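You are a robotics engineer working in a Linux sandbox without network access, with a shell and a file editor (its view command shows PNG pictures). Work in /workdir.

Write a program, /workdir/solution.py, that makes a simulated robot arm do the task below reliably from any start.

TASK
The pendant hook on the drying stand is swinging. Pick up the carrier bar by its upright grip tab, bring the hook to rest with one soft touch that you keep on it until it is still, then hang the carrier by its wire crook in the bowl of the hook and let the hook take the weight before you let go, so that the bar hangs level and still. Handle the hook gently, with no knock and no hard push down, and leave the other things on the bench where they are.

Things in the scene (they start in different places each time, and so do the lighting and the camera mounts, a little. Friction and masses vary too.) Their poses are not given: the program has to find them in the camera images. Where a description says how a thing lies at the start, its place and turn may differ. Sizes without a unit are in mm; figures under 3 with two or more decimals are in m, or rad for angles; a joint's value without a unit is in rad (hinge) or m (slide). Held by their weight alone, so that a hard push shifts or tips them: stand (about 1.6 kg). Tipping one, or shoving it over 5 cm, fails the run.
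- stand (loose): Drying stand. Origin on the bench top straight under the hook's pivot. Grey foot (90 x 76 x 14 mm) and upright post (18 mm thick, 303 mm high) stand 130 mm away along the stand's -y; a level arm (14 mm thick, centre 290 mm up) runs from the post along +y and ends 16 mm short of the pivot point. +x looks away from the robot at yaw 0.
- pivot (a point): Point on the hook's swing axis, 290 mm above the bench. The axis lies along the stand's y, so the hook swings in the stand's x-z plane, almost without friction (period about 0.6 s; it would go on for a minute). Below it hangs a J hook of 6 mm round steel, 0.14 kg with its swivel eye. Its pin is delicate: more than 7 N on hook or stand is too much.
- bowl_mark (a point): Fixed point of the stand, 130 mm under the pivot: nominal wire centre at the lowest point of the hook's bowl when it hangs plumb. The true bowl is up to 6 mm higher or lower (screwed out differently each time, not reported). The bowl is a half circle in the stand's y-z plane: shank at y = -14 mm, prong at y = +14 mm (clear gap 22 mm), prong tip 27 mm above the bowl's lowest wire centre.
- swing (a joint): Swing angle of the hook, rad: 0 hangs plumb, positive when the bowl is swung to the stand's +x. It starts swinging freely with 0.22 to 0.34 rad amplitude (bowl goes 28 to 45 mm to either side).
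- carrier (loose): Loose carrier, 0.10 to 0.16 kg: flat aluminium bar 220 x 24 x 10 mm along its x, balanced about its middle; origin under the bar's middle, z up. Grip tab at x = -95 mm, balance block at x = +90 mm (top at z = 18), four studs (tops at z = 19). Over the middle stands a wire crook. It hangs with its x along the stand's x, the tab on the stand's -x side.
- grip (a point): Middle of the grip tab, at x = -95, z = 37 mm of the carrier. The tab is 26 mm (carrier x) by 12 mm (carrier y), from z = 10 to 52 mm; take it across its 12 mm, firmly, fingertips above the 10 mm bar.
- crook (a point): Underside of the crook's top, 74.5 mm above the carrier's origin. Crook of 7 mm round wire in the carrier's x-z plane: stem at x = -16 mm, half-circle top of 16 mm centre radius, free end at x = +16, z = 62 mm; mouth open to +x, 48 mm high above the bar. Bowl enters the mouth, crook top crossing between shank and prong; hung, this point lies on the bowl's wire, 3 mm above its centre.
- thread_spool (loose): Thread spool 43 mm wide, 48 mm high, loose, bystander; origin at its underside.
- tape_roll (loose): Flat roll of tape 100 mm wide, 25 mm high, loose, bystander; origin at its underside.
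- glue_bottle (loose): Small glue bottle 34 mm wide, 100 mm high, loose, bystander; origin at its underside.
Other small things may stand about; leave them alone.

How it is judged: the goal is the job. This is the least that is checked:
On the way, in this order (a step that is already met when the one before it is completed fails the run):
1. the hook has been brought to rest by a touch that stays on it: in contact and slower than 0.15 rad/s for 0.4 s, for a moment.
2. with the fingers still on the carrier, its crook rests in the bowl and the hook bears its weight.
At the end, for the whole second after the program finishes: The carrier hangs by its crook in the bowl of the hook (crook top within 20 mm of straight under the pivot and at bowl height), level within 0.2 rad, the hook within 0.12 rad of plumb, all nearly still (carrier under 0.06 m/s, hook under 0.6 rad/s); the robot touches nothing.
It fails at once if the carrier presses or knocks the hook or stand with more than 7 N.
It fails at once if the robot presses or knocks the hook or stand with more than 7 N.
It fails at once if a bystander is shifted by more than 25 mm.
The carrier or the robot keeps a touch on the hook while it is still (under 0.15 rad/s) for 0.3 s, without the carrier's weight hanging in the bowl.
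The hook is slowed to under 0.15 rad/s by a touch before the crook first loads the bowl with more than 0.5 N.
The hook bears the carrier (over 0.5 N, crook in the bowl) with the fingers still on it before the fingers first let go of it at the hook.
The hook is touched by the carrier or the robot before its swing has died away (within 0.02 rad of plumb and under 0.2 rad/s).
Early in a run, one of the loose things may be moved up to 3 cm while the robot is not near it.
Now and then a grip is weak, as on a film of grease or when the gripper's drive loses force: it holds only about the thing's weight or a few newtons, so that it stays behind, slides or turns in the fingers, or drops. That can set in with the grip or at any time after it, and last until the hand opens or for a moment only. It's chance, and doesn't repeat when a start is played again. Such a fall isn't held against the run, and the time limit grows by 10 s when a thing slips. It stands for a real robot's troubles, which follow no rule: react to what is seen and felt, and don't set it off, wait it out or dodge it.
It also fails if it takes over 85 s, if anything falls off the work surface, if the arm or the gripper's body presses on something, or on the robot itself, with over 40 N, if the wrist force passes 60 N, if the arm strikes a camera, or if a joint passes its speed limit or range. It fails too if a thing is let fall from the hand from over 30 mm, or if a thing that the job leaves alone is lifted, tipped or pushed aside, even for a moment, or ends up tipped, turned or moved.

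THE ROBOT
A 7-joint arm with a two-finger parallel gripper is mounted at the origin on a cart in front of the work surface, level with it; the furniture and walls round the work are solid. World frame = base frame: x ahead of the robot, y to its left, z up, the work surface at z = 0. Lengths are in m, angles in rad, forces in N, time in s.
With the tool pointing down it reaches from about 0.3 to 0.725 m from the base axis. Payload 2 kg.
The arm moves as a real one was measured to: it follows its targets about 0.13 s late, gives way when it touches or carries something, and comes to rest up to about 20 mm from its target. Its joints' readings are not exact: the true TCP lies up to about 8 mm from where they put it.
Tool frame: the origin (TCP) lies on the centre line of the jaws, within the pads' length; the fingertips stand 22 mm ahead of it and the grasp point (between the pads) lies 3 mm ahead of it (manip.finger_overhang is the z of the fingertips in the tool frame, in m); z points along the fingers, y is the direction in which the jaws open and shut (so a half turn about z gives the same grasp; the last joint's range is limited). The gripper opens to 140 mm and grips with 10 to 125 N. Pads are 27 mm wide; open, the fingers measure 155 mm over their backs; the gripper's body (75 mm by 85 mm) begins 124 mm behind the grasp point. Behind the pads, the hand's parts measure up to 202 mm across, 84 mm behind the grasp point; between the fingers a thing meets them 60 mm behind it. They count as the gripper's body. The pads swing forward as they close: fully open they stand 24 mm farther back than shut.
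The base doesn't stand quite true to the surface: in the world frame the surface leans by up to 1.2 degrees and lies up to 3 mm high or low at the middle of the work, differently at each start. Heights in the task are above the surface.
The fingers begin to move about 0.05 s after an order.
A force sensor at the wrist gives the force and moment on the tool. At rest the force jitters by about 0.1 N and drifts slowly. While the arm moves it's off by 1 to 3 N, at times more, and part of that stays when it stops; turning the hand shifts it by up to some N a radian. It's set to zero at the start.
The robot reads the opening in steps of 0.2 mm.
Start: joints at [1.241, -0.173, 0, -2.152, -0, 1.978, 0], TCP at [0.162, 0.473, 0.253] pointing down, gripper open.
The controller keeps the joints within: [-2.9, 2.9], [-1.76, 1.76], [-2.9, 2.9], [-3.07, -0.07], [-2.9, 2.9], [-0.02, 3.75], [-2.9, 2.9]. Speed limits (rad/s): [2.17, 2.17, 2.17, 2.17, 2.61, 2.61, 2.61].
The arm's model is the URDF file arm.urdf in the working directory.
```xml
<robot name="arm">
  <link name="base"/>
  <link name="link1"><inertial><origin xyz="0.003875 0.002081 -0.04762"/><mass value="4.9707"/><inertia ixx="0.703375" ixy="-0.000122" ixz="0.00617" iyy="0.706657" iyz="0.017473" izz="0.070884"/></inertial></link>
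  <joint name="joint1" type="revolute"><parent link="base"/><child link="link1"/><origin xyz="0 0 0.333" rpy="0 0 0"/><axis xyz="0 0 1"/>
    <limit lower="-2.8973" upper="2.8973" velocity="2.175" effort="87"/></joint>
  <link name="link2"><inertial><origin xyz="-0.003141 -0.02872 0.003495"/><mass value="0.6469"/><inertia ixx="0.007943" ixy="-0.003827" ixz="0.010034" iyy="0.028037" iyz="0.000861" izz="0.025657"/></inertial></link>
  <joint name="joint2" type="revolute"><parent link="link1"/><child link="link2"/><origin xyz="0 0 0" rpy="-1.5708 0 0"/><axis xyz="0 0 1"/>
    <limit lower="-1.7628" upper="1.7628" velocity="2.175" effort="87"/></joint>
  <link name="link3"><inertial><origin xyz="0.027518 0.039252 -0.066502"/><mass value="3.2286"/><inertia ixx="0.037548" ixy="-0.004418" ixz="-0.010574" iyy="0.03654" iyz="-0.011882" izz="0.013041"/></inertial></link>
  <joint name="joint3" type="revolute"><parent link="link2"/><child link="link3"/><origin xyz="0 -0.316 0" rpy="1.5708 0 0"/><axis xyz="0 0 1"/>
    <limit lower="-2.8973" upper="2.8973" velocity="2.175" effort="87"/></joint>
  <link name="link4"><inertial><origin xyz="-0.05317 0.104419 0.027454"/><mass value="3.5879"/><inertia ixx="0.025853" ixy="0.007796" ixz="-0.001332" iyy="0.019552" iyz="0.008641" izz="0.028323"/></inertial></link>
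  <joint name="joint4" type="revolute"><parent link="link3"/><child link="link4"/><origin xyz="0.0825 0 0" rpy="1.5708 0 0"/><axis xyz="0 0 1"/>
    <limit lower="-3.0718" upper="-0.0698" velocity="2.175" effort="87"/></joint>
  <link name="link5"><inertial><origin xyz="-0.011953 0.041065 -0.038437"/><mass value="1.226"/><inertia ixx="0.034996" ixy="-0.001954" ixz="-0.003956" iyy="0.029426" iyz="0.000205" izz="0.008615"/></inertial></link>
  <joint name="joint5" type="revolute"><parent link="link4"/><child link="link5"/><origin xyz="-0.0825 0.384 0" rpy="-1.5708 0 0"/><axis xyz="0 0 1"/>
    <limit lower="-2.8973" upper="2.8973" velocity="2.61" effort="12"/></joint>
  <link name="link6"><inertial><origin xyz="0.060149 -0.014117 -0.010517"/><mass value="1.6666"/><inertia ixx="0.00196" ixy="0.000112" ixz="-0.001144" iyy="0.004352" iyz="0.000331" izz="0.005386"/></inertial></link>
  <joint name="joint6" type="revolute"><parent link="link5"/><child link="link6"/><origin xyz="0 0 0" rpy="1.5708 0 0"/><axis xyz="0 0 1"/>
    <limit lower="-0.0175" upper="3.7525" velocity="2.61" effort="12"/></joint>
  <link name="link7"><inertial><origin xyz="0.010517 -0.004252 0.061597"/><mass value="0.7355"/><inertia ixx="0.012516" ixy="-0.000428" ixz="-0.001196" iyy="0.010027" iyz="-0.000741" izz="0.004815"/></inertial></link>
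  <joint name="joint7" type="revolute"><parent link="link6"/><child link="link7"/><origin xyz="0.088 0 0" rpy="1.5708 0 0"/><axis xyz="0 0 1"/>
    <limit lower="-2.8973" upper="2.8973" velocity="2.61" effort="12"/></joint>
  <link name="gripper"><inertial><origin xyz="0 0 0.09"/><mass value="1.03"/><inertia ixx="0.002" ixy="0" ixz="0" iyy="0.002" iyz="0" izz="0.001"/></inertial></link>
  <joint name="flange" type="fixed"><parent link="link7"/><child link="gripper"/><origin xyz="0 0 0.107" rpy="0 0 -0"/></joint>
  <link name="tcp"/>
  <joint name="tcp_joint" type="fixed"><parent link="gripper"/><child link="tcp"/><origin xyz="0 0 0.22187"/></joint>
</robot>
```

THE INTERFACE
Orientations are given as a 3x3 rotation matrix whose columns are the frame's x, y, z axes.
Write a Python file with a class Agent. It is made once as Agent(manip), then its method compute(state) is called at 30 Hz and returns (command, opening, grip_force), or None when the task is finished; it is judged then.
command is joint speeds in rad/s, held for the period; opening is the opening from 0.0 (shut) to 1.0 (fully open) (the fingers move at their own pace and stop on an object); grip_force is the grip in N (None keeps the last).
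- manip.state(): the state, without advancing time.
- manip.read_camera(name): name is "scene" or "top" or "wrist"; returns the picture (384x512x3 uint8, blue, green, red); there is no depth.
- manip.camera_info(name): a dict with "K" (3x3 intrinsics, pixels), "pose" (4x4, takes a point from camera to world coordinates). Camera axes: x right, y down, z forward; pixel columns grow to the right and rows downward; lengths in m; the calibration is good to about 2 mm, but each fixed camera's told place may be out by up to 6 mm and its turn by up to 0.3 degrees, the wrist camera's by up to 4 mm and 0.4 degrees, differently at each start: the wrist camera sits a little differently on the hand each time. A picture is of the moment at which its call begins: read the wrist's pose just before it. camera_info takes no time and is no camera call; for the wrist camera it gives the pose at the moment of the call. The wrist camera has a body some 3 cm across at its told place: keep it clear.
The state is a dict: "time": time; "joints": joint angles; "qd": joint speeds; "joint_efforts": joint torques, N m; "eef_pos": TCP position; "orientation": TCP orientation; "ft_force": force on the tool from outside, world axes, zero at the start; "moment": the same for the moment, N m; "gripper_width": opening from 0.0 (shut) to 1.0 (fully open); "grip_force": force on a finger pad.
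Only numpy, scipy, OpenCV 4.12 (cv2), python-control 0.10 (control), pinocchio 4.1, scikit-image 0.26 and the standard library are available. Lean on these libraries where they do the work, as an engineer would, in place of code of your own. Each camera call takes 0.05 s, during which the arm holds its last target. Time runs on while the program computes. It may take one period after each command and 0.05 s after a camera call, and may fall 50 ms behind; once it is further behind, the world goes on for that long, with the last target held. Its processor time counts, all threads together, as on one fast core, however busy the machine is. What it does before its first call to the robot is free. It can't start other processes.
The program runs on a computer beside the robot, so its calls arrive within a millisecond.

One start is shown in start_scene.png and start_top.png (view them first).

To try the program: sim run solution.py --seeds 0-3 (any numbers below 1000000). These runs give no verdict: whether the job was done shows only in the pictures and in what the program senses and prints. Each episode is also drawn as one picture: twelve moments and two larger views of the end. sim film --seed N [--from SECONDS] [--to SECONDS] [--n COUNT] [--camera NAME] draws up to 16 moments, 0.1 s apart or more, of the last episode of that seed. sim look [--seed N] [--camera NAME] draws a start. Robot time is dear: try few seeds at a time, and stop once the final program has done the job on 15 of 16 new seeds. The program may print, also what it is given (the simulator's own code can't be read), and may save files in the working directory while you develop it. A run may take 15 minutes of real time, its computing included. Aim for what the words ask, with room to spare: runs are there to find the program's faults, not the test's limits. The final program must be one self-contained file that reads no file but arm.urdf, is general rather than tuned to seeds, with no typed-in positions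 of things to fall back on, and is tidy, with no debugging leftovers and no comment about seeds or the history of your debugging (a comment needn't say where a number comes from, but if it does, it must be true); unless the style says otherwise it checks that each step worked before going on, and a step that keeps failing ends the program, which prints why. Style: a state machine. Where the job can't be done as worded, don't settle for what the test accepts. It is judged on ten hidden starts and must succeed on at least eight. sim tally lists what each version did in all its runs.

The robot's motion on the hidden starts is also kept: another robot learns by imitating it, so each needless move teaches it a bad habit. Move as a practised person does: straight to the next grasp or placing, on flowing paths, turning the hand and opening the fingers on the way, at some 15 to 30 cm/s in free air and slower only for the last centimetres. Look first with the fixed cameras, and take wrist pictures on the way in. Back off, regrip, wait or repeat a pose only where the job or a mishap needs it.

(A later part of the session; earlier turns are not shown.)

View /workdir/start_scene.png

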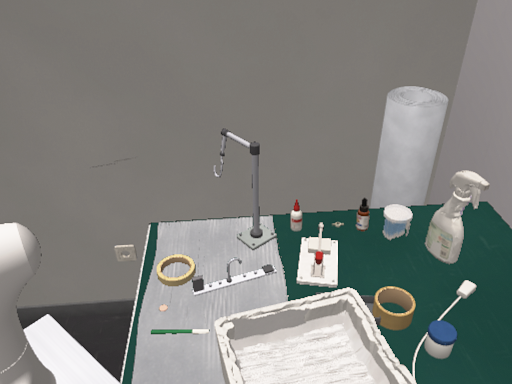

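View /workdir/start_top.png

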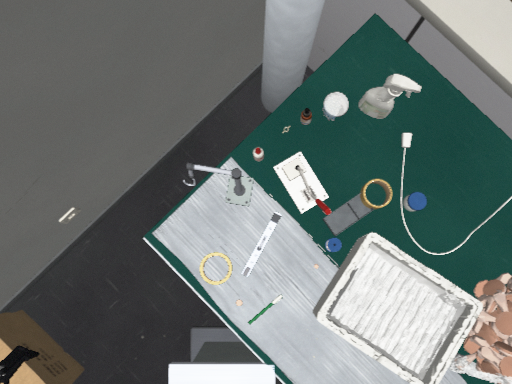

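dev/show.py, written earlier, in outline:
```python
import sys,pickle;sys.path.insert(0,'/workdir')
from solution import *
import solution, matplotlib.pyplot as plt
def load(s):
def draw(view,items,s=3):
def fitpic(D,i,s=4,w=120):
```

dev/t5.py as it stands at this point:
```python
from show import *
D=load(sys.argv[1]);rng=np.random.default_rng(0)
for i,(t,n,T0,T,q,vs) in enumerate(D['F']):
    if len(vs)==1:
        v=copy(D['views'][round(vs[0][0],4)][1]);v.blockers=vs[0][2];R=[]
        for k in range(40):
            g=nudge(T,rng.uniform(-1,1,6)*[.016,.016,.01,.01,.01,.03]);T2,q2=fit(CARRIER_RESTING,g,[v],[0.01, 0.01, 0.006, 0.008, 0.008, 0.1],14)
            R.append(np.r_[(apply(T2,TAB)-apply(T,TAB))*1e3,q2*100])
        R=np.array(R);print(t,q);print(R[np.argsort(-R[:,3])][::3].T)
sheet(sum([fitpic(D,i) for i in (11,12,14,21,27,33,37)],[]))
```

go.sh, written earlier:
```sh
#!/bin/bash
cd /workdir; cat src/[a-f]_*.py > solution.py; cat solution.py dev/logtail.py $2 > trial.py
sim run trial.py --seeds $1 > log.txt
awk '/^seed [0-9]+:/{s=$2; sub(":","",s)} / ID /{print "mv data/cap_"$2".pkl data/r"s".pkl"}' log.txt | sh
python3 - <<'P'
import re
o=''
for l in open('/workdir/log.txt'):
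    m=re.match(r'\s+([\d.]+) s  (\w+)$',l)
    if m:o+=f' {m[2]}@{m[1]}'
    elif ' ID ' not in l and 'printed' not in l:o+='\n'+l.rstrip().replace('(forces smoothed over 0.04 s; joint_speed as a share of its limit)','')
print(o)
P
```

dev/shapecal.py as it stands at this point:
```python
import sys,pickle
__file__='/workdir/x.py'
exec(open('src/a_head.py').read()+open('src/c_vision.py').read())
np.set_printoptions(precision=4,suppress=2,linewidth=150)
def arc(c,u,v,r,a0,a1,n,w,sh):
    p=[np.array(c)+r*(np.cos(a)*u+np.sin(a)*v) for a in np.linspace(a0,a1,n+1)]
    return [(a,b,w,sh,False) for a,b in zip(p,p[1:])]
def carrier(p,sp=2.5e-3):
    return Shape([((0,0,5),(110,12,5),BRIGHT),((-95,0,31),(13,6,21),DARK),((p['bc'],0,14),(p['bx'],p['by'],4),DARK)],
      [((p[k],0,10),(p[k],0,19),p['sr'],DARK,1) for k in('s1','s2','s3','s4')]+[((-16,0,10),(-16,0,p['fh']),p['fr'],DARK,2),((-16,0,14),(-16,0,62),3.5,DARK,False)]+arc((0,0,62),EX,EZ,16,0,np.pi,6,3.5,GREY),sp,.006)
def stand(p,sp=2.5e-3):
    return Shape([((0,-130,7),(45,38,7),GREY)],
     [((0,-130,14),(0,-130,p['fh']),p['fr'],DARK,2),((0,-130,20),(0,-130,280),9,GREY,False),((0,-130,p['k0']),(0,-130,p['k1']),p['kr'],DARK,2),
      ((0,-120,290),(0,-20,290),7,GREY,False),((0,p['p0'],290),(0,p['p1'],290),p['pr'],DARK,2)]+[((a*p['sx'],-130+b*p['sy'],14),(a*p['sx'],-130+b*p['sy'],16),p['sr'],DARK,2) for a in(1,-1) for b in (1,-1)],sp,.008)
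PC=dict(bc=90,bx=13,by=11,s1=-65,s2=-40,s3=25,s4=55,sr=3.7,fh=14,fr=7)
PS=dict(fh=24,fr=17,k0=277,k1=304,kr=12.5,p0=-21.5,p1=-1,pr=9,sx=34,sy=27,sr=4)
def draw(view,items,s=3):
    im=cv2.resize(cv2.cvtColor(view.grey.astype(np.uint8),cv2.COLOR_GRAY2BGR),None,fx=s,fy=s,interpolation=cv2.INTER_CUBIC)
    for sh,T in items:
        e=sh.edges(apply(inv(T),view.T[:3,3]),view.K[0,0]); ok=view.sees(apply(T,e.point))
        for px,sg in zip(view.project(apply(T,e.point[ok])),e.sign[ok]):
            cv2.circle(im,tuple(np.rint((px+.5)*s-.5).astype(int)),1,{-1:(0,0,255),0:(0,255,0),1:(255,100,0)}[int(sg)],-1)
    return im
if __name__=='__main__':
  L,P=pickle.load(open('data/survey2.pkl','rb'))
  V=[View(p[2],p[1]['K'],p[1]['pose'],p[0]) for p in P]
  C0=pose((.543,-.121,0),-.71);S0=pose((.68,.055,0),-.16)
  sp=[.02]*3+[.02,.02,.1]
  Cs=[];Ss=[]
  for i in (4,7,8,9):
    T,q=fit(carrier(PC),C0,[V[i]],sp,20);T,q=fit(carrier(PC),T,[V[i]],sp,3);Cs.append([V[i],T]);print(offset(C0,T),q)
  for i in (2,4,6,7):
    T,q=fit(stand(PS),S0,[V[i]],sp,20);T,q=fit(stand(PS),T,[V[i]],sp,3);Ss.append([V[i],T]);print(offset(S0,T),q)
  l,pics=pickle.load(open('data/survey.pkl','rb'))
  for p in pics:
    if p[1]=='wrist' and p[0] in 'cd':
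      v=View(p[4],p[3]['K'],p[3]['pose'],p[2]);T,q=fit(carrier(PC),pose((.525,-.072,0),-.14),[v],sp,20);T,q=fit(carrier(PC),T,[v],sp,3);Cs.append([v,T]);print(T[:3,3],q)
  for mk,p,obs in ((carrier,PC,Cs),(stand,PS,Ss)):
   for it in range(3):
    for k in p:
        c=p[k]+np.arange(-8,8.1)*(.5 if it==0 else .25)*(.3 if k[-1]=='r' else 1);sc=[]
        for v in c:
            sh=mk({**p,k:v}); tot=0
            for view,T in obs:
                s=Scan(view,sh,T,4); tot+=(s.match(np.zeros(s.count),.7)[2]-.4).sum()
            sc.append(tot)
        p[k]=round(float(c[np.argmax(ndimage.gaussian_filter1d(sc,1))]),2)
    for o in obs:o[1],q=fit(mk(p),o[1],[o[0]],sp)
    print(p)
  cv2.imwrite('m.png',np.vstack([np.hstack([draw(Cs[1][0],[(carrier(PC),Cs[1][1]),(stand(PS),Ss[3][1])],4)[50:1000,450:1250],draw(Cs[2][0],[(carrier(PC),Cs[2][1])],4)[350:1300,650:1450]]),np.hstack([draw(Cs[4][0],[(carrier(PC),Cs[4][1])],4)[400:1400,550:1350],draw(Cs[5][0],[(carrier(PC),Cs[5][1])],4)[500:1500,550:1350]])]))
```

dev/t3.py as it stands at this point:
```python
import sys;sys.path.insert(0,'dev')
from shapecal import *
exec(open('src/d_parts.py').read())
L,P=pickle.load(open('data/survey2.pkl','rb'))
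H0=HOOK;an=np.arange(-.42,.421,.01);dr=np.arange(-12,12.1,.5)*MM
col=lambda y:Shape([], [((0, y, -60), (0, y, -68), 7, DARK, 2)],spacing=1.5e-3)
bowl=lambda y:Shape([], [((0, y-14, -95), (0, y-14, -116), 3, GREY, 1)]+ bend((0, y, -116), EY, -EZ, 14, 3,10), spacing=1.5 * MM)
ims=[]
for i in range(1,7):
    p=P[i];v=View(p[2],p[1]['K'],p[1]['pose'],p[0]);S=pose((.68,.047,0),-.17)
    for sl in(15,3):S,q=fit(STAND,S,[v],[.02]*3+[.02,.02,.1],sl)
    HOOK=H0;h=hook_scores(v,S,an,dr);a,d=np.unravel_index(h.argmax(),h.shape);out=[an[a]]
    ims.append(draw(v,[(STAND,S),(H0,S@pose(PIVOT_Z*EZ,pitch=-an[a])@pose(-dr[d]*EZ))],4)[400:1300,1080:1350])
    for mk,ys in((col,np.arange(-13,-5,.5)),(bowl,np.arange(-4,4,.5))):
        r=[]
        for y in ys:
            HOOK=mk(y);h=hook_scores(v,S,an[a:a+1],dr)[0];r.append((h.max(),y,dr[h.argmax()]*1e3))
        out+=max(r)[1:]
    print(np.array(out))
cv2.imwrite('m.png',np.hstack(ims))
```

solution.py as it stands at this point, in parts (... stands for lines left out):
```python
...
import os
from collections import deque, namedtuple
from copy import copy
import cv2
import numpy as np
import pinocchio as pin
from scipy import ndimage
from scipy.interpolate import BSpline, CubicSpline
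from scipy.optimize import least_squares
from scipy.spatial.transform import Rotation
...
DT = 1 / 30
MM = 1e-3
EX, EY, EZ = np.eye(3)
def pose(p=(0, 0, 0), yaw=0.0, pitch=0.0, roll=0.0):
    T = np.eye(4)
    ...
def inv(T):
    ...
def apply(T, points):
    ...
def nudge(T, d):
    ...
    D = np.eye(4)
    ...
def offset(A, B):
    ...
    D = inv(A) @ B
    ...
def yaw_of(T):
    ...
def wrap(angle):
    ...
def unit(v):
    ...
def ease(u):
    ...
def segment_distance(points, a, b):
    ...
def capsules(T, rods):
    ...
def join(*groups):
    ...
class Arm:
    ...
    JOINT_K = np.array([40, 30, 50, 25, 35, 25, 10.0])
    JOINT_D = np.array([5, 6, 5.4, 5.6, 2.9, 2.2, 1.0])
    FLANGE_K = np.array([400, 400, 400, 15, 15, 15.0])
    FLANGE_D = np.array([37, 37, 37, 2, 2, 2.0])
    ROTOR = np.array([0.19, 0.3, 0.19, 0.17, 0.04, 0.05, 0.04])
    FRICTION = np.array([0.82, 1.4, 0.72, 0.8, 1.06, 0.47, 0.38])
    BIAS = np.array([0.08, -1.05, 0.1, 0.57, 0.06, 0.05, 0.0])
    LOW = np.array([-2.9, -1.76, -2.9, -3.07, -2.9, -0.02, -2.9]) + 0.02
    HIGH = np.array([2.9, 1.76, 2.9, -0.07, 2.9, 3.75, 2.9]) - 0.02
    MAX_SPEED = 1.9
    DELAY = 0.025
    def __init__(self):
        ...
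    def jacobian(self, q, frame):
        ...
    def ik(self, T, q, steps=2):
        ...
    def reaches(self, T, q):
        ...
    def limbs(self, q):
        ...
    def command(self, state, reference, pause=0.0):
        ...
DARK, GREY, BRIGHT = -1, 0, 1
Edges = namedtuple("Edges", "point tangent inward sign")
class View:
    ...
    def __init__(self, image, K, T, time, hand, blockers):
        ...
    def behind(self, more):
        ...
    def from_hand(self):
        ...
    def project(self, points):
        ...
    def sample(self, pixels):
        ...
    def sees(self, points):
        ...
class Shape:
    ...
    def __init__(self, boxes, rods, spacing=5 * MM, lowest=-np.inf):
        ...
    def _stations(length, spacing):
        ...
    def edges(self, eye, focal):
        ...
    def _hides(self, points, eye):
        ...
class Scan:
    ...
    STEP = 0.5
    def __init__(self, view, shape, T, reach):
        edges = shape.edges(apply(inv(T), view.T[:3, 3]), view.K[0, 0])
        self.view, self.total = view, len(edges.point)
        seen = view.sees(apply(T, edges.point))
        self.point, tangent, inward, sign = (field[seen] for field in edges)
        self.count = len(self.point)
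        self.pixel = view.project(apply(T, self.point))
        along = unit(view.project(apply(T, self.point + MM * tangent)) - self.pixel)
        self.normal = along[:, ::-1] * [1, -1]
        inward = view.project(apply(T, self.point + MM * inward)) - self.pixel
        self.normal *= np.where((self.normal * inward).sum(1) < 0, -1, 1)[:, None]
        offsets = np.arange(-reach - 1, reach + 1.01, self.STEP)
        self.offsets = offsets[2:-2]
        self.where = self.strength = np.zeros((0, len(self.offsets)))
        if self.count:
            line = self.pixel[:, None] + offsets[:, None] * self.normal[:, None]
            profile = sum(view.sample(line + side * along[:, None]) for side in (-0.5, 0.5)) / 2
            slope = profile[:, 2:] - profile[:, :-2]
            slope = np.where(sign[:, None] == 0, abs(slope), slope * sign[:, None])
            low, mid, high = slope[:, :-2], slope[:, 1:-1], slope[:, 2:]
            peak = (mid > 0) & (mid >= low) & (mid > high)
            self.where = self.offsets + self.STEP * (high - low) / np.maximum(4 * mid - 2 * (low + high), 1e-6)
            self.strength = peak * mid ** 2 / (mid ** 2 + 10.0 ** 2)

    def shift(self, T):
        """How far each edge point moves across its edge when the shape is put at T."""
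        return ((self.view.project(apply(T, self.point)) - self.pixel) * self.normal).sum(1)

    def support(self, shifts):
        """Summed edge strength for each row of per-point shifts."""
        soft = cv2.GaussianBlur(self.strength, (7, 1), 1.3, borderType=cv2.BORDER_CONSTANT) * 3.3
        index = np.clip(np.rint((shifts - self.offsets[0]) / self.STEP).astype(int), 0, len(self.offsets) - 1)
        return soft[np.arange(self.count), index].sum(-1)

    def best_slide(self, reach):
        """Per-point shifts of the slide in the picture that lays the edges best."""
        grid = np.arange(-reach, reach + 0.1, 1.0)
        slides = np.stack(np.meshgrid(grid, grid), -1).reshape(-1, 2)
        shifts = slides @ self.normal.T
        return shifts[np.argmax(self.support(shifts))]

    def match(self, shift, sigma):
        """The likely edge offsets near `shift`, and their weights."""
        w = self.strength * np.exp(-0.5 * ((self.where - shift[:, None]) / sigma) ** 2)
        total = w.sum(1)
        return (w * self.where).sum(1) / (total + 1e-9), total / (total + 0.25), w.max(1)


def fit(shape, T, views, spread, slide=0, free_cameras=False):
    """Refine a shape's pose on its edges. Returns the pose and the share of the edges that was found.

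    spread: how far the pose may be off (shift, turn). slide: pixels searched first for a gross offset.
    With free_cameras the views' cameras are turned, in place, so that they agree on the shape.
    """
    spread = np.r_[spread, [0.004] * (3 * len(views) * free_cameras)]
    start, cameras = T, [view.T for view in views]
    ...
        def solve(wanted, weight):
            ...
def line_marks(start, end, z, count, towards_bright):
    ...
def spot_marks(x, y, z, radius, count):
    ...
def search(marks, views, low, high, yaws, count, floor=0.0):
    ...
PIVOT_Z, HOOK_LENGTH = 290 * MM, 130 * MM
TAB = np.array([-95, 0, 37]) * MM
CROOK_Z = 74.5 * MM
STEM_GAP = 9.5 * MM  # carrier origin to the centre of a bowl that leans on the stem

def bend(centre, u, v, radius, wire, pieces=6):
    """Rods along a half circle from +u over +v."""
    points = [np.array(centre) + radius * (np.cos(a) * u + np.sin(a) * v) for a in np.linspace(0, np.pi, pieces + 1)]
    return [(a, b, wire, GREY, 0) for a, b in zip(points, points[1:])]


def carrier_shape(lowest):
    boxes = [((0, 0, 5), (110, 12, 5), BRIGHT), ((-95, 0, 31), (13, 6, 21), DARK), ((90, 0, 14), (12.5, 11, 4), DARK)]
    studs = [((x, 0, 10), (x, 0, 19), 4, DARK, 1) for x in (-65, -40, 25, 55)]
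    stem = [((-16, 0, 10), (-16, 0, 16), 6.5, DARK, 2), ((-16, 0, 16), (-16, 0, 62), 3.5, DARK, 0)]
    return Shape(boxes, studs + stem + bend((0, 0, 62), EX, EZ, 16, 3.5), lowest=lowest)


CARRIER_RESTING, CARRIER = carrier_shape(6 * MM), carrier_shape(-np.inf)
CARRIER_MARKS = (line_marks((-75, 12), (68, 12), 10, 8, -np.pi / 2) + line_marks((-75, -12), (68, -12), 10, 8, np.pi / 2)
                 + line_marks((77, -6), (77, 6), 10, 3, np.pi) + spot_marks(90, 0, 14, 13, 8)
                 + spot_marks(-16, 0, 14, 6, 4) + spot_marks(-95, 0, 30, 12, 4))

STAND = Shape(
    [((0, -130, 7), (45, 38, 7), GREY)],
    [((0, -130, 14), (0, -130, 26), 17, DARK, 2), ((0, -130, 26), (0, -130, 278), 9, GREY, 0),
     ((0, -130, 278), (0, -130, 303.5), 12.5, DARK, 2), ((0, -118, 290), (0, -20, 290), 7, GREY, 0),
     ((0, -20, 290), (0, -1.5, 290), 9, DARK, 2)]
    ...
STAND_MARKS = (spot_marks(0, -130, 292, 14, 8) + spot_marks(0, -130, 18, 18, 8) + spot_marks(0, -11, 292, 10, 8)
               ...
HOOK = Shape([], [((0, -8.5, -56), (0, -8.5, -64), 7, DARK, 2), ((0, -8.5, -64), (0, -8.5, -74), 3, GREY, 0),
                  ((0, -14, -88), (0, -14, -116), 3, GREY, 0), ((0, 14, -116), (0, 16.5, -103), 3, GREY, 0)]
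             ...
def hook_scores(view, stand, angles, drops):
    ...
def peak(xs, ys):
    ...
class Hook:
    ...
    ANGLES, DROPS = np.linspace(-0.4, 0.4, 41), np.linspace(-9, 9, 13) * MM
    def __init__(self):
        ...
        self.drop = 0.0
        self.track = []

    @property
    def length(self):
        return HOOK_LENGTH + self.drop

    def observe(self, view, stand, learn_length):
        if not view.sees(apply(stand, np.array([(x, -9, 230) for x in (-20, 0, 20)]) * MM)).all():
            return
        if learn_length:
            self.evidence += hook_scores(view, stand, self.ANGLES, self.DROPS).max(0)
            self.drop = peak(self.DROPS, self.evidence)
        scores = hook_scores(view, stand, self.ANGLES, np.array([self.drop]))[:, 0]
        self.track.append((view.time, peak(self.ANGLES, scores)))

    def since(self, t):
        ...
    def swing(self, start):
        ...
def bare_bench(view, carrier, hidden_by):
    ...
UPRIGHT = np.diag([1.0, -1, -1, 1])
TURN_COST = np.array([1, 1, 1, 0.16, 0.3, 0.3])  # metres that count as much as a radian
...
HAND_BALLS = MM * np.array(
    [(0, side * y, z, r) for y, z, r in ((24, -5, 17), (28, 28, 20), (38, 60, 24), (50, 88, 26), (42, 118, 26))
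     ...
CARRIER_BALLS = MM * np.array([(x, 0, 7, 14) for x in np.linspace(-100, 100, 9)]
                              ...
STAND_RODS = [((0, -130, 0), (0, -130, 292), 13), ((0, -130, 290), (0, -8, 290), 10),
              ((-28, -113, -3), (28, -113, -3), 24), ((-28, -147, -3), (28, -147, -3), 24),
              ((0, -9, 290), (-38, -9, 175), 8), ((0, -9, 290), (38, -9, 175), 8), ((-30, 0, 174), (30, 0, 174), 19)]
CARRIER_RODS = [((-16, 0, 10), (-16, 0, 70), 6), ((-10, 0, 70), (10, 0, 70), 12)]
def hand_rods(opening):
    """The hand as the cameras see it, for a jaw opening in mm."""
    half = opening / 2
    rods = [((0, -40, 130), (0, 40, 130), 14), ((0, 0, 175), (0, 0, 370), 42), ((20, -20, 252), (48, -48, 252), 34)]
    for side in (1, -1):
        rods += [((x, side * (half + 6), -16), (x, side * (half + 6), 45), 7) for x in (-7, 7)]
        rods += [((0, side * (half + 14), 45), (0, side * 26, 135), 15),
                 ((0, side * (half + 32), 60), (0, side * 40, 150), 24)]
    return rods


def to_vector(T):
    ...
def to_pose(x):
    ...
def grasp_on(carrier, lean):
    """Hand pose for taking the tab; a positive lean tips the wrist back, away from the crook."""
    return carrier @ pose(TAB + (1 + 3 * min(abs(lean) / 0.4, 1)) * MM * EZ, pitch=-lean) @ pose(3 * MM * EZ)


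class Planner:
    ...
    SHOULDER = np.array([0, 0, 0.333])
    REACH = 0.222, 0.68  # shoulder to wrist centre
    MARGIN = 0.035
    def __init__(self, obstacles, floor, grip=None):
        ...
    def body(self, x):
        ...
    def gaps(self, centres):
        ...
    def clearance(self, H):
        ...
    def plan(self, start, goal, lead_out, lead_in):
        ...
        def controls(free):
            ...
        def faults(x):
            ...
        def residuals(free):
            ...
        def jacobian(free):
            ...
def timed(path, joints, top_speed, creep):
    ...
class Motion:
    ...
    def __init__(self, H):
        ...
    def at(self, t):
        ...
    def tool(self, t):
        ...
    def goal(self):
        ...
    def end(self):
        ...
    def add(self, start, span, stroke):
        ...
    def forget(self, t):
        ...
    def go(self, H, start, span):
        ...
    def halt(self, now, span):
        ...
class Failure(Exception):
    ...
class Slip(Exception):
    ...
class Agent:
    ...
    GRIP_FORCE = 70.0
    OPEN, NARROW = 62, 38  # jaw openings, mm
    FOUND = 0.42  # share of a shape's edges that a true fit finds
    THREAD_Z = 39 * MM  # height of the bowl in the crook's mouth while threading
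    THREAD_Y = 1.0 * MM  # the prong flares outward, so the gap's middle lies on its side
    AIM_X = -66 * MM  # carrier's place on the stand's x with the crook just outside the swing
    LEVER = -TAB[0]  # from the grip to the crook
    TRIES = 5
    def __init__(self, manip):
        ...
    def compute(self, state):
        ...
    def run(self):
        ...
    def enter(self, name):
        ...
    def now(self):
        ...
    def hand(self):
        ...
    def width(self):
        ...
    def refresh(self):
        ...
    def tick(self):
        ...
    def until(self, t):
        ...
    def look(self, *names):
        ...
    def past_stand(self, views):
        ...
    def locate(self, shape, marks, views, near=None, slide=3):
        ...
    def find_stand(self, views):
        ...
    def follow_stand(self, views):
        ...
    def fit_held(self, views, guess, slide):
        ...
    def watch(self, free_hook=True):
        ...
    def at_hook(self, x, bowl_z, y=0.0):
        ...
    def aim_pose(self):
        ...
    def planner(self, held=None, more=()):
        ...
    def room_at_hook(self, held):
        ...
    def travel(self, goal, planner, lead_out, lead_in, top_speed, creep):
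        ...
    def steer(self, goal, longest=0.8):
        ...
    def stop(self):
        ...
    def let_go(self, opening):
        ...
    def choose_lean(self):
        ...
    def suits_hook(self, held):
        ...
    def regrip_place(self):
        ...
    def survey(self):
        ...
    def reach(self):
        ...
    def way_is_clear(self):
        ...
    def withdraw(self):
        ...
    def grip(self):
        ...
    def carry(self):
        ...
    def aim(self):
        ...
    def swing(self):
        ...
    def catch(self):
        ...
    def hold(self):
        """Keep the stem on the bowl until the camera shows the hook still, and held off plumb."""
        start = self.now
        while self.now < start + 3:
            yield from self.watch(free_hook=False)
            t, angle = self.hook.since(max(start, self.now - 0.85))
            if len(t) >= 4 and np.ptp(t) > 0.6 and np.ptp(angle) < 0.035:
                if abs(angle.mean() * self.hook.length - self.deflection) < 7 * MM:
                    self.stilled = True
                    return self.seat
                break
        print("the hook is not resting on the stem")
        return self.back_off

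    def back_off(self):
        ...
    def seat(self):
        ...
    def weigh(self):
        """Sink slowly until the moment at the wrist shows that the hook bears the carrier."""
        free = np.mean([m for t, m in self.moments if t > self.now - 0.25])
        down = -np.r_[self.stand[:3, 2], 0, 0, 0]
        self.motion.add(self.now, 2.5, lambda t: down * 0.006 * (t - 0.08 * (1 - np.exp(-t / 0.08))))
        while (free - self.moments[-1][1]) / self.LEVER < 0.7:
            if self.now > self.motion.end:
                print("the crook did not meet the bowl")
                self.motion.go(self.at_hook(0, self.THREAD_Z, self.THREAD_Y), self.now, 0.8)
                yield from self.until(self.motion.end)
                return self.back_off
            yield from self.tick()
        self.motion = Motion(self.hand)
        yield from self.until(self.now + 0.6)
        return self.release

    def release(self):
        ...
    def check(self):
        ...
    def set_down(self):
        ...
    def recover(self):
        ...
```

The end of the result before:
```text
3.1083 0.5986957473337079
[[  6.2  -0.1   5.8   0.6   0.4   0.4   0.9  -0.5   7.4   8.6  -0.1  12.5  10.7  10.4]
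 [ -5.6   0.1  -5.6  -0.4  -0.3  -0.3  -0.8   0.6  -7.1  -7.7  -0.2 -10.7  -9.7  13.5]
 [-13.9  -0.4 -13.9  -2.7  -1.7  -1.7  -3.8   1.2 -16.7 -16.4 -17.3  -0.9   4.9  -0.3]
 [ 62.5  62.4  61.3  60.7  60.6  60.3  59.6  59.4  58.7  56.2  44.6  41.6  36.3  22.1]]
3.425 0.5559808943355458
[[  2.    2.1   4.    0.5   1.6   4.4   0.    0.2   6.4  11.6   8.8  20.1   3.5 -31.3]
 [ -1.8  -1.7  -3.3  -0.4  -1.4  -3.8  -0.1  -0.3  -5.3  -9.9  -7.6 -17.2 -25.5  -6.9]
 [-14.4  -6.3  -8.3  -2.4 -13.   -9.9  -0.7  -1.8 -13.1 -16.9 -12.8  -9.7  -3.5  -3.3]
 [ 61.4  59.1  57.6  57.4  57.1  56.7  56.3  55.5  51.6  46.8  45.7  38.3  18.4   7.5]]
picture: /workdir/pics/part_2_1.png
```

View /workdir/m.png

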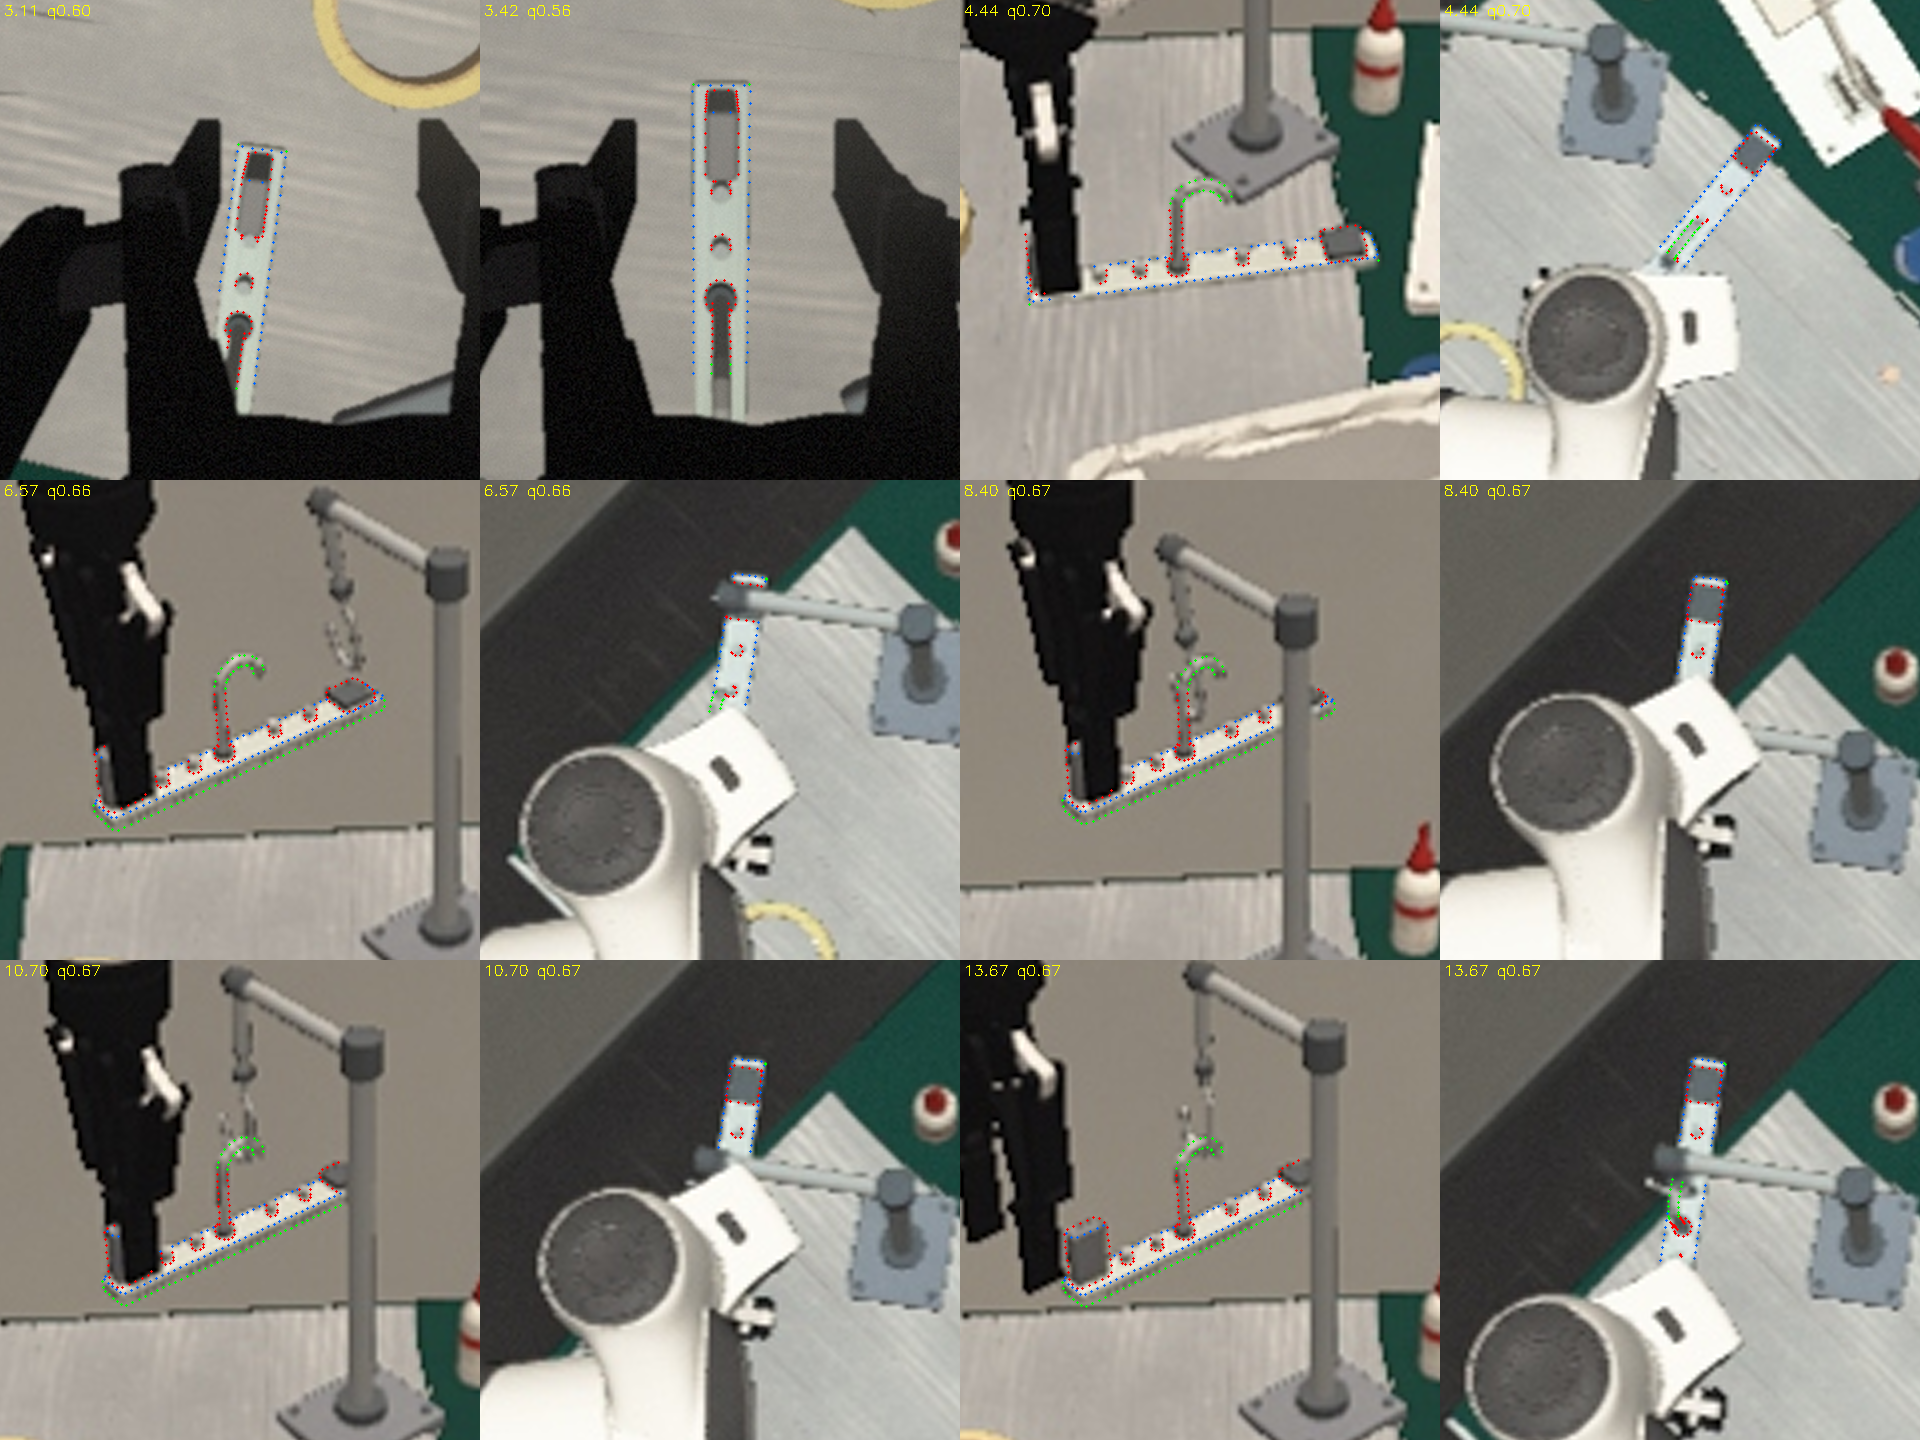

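```bash
cd /workdir; python3 -c "
import cv2,numpy as np
a=cv2.imread('pics/part_2_1.png');print(a.shape)
c=[cv2.resize(a[r*225+65:r*225+130,k*300+100:k*300+170],None,fx=6,fy=6,interpolation=cv2.INTER_CUBIC) for r in range(4) for k in range(4)]
cv2.imwrite('m.png',np.vstack([np.hstack(c[i*4:i*4+4]) for i in range(4)]))"
cat > dev/t6.py <<'E'
from show import *
ss=sys.argv[1:];f,a=plt.subplots(4,len(ss),figsize=(7*len(ss),14),squeeze=False)
for k,s in enumerate(ss):
    D=load(s);S=dict((n,t) for t,n in D['S']);L=[l for l in D['L'] if l['time']>S['catch']-.1]
    t=np.array([l['time'] for l in L]);St=D['stand'];held=[l['held'] for l in L if l['held'] is not None][-1]
    def H(l):
        T=pose(l['eef_pos']);T[:3,:3]=l['orientation'];return T@UPRIGHT
    P=np.array([apply(inv(St)@H(l)@held,np.array([0,0,.0715])) for l in L])*1e3-[0,0,160-D['drop']*1e3]
    M=np.array([l['moment']@St[:3,:3] for l in L]);F=np.array([l['ft_force']@St[:3,:3] for l in L])
    h=Hook();h.track=[x for x in D['track'] if x[0]<S['catch']];A,w,t0=h.swing(S['catch']-2.5);print(s,'amp',round(A,3),'rate',round(w,2),'drop',D['drop']*1e3)
    tt=np.linspace(S['catch']-1,S['hold']+.1,300);a[0,k].plot(tt,-130*np.sin(A)*np.cos(w*(tt-t0)));a[0,k].plot(t,P[:,0]-9.5,'.-');tr=np.array(D['track']);a[0,k].plot(tr[:,0],130*np.sin(tr[:,1]),'o');a[0,k].set_xlim(tt[0],S['hold']+1.5)
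    a[1,k].plot(t,M-M[t>S['hold']+.3][0],'.-');a[1,k].set_xlim(tt[0],S['hold']+1.5)
    m=t>S['weigh']-1.5;a[2,k].plot(t[m],P[m]);a[2,k].set_ylim(-6,8);a[3,k].plot(t[m],(M[m]-M[m][:40].mean(0))/.095,'.-');a[3,k].plot(t[m],F[m,2]-F[m,2][:40].mean(),'k',lw=.5)
    for b in a[:,k]:
        b.grid()
    for b in a[2:,k]:b.axvline(S['weigh']);b.axvline(S.get('release',S['weigh']))
plt.tight_layout();plt.savefig('p.png',dpi=min(100,280/len(ss)))
E
python3 dev/t6.py 1
```

View /workdir/m.png

View /workdir/p.png

```text
(900, 1200, 3)
1 amp 0.175 rate 9.92 drop 4.867591372905656
```

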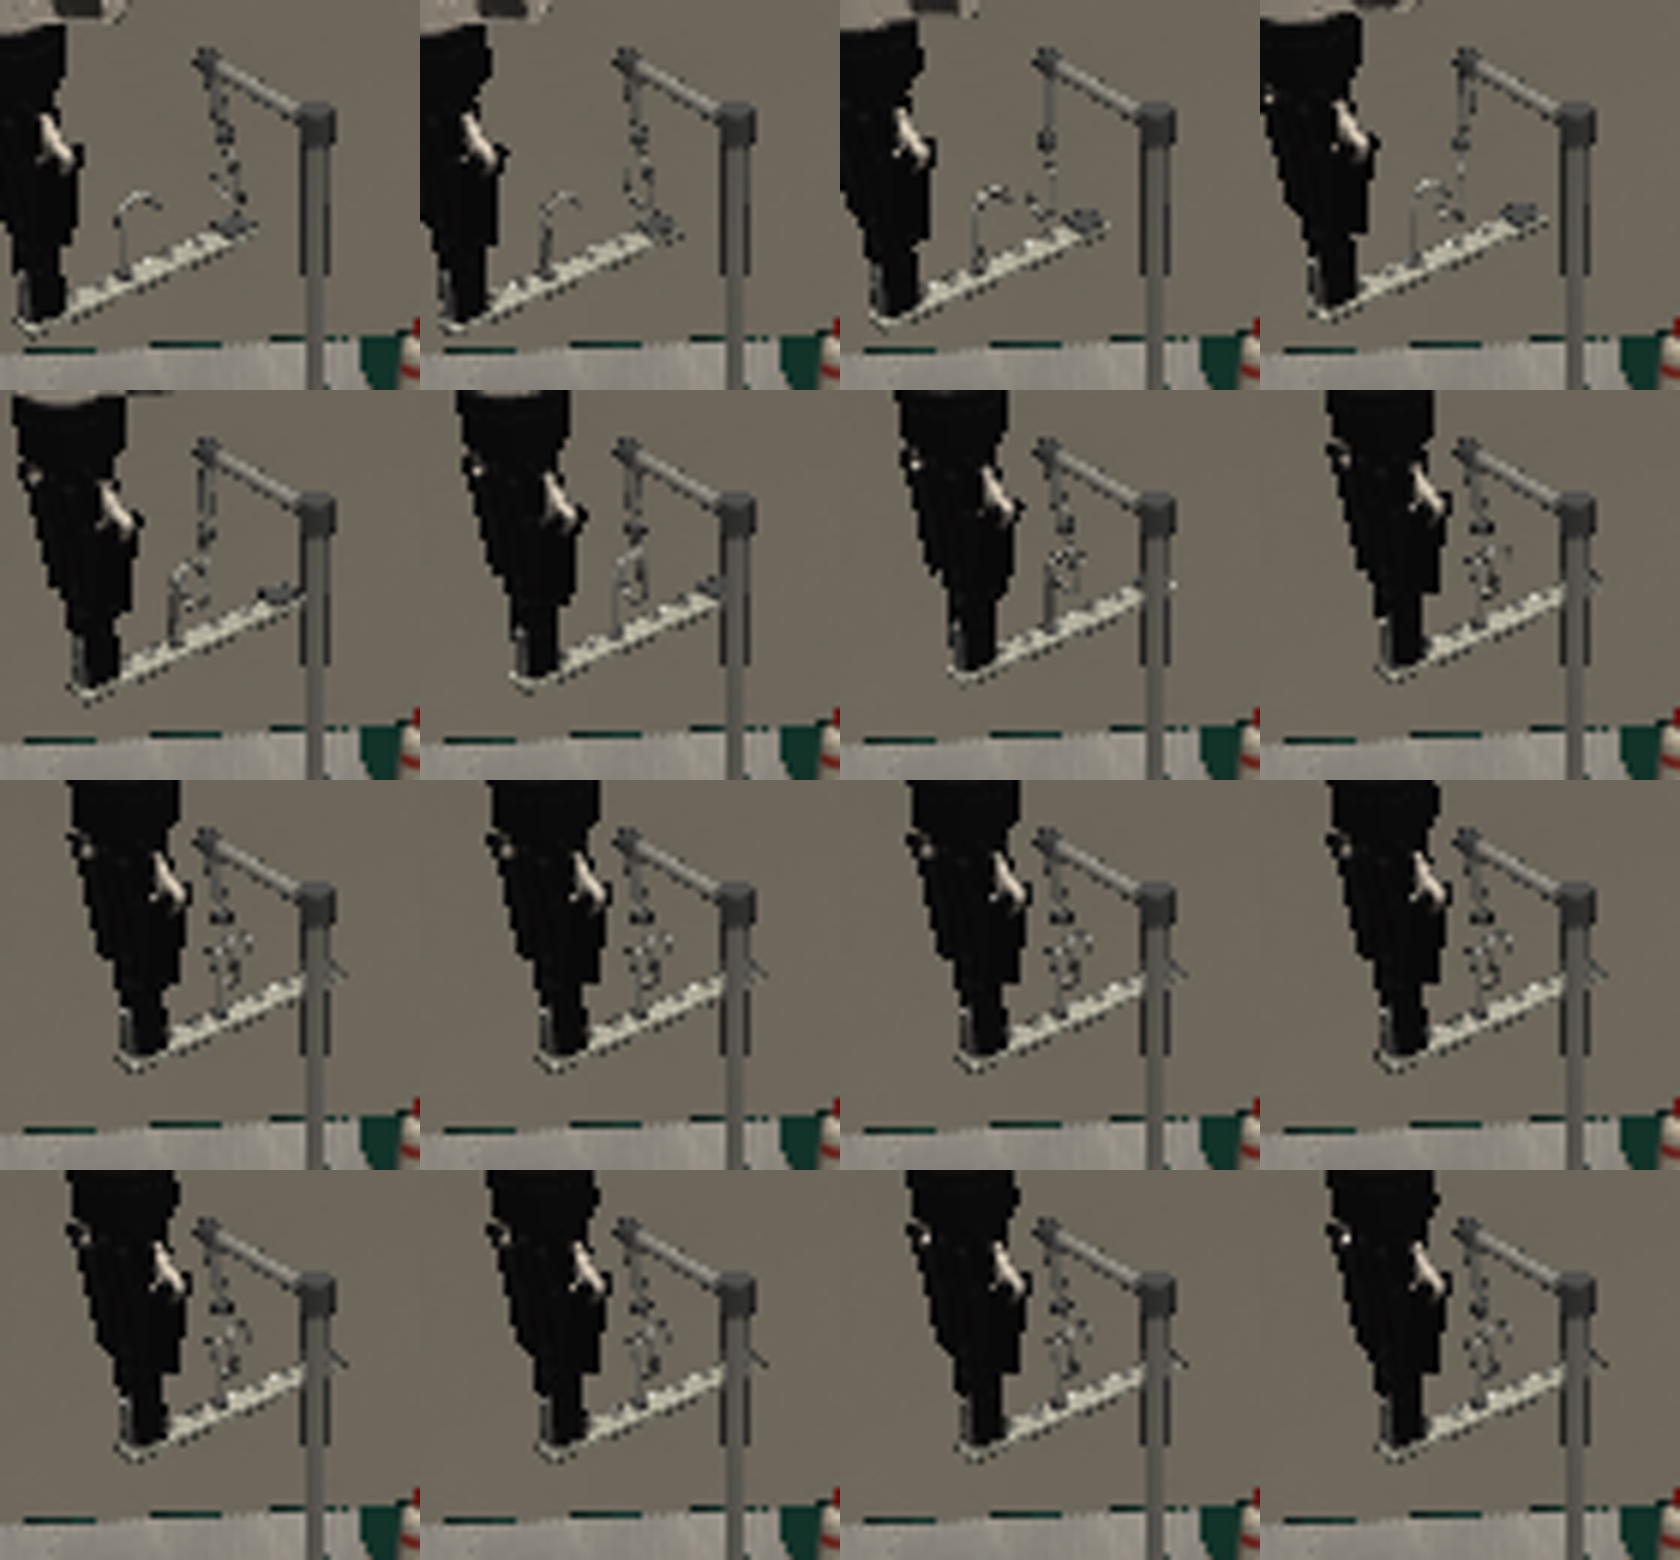

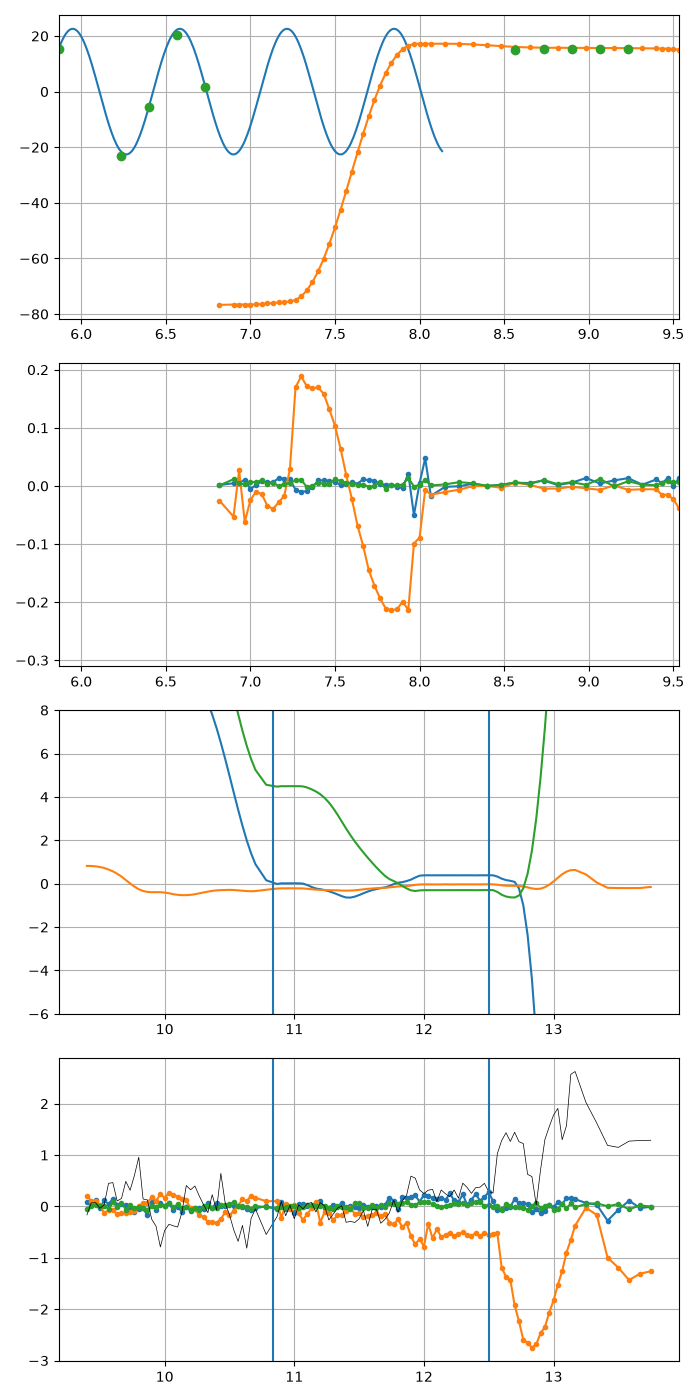

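```bash
cd /workdir; python3 - <<'E'
s=open('src/c_vision.py').read()
a=s.index('    def support(');b=s.index('    def match(')
s=s[:a]+'''    def best_slide(self, reach):
        """Per-point shifts for the slide and zoom in the picture that lay the edges best."""
        soft = cv2.GaussianBlur(self.strength, (7, 1), 1.3, borderType=cv2.BORDER_CONSTANT) * self.rarity[:, None]
        points = np.arange(self.count)

        def support(shifts):
            index = np.rint((shifts - self.offsets[0]) / self.STEP).astype(int)
            return soft[points, np.clip(index, 0, len(self.offsets) - 1)].sum(1)

        grid = np.arange(-reach, reach + 0.1)
        shifts = np.stack(np.meshgrid(grid, grid), -1).reshape(-1, 2) @ self.normal.T
        shifts = shifts[np.argsort(-support(shifts))[:40]]
        growth = ((self.pixel - self.pixel.mean(0)) * self.normal).sum(1)
        shifts = np.concatenate([shifts + zoom * growth for zoom in np.linspace(-1, 1, 9) * 0.003 * reach])
        return shifts[np.argmax(support(shifts))]

'''+s[b:]
s=s.replace('''        offsets = np.arange(-reach - 1''','''        # Edges that run the rarer way count for more: they alone fix the shape along its length.
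        scatter = (self.normal.T @ self.normal + np.eye(2)) / (self.count + 2)
        self.rarity = (self.normal @ np.linalg.inv(scatter) * self.normal).sum(1) / 2
        offsets = np.arange(-reach - 1''')
s=s.replace("total / (total + 0.25), w.max(1)","self.rarity * total / (total + 0.25), self.rarity * w.max(1)").replace('"""The likely edge offsets near `shift`, and their weights."""','"""The likely edge offsets near `shift`, their weights and how well each is borne out."""')
open('src/c_vision.py','w').write(s)

s=open('src/d_parts.py').read()
s=s.replace("def carrier_shape(lowest):","def carrier_shape(spacing, lowest):").replace("16, 3.5), lowest=lowest)","16, 3.5), spacing, lowest)")
s=s.replace("CARRIER_RESTING, CARRIER = carrier_shape(6 * MM), carrier_shape(-np.inf)","CARRIER_RESTING, CARRIER = carrier_shape(3.5 * MM, 6 * MM), carrier_shape(5 * MM, -np.inf)")
s=s.replace('''    def observe(self, view, stand, learn_length):
        if not view.sees(apply(stand, np.array([(x, -9, 230) for x in (-20, 0, 20)]) * MM)).all():
            return
        if learn_length:''','''    def observe(self, view, stand, swinging):
        collars = [(x, -9, 230) for x in ((-20, 0, 20) if swinging else (8,))]
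        if not view.sees(apply(stand, np.array(collars) * MM)).all():
            return
        if swinging:''')
open('src/d_parts.py','w').write(s)

s=open('src/e_plan.py').read()
s=s.replace("(1 + 3 * min(abs(lean) / 0.4, 1))","(2.5 + 3 * min(abs(lean) / 0.4, 1))").replace("rods = [((0, -40, 130), (0, 40, 130), 14), ((0, 0, 175), (0, 0, 370), 42)","rods = [((0, -40, 132), (0, 40, 132), 12), ((0, 0, 185), (0, 0, 370), 42)")
open('src/e_plan.py','w').write(s)

s=open('src/f_agent.py').read()
s=s.replace('''        free = np.mean([m for t, m in self.moments if t > self.now - 0.25])
''','')
s=s.replace('''        while (free - self.moments[-1][1]) / self.LEVER < 0.7:
''','''        yield from self.until(self.now + 0.3)
        free = np.median([m for t, m in self.moments if t > self.now - 0.35])
        while (free - np.mean([m for t, m in self.moments][-2:])) / self.LEVER < 1.4:
''').replace("yield from self.until(self.now + 0.6)\n        return self.release","yield from self.until(self.now + 0.4)\n        return self.release")
s=s.replace('''                break
        print("the hook is not''','''                break
            if len(t) < 2 and self.now > start + 1.3:
                print("the hand hides the hook; going on after a timed hold")
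                self.stilled = True
                return self.seat
        print("the hook is not''')
open('src/f_agent.py','w').write(s)
E
cat src/[a-f]_*.py > solution.py; python3 dev/t5.py 1;  dev/go.sh 0,2,3,4
```

```text
3.1083 0.5986957473337079
[[ -0.7  -0.6  -0.7  -0.9  -0.9  -0.6  -0.7  -0.7  -0.7  -0.8  -1.1   2.1  -6.5  12. ]
 [  0.8   0.7   0.8   0.9   1.1   0.8   0.8   0.9   0.7   0.7   1.3  -2.2   4.8  12.2]
 [  2.    1.4   1.8   2.3   2.8   1.4   2.    2.4   1.7   2.3   3.6 -10.8 -24.   -5.1]
 [ 69.2  69.   68.7  68.6  68.4  68.2  68.   68.   67.5  67.   65.7  51.2  31.8  17.2]]
3.425 0.5559808943355458
[[ -0.9  -0.9  -0.9  -0.8  -0.8  -0.8  -0.8  -0.8  -0.7   0.5  11.3  11.2  -9.8  10.3]
 [  0.8   0.8   0.8   0.6   0.8   0.7   0.7   0.6   0.7  -0.6  -9.7  -9.5 -15.3  12.5]
 [  3.6   3.8   4.    2.8   3.3   3.1   3.2   2.9   3.5  -4.9 -15.5 -13.8 -13.1  -1. ]
 [ 64.8  64.5  64.4  64.3  64.   63.9  63.7  63.3  61.5  53.9  36.1  33.9  14.3  11.9]]

seed 0: ran (15.51 s, 0.47 s of it while the program computed)
  peaks : {'wrist_N': 4.46, 'joint_speed': 0.44} survey@0.0 reach@0.2 grip@4.0 carry@4.4 aim@6.5 catch@7.2 hold@8.8 seat@9.6 weigh@11.1 release@12.8 check@13.5
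     14.2 s  done: the carrier hangs 0.01 rad off level, moving 0.012 m/s
seed 2: ran (15.67 s, 0.44 s of it while the program computed)
  peaks : {'wrist_N': 5.85, 'joint_speed': 0.43} survey@0.0 reach@0.2 grip@4.3 carry@4.7 aim@6.8 catch@7.5 hold@9.0 seat@9.8 weigh@11.3 release@13.0 check@13.7
     14.4 s  done: the carrier hangs 0.02 rad off level, moving 0.019 m/s
seed 3: ran (15.77 s, 0.41 s of it while the program computed)
  peaks : {'wrist_N': 5.28, 'joint_speed': 0.41} survey@0.0 reach@0.2 grip@4.2 carry@4.6 aim@6.4 catch@7.0 hold@8.6 seat@9.4 weigh@10.9 release@12.8 check@13.4
     14.4 s  done: the carrier hangs 0.02 rad off level, moving 0.024 m/s
seed 4: ran (15.31 s, 0.38 s of it while the program computed)
  peaks : {'wrist_N': 4.37, 'joint_speed': 0.37} survey@0.0 reach@0.2 grip@4.0 carry@4.4 aim@6.2 catch@7.0 hold@8.3 seat@9.2 weigh@10.7 release@12.3 check@12.9
     13.9 s  done: the carrier hangs 0.02 rad off level, moving 0.018 m/s
seed 0 drawn, picture: /workdir/pics/film_25_0.png
seed 2 drawn, picture: /workdir/pics/film_25_2.png
seed 3 drawn, picture: /workdir/pics/film_25_3.png
seed 4 drawn, picture: /workdir/pics/film_25_4.png
4 run
```

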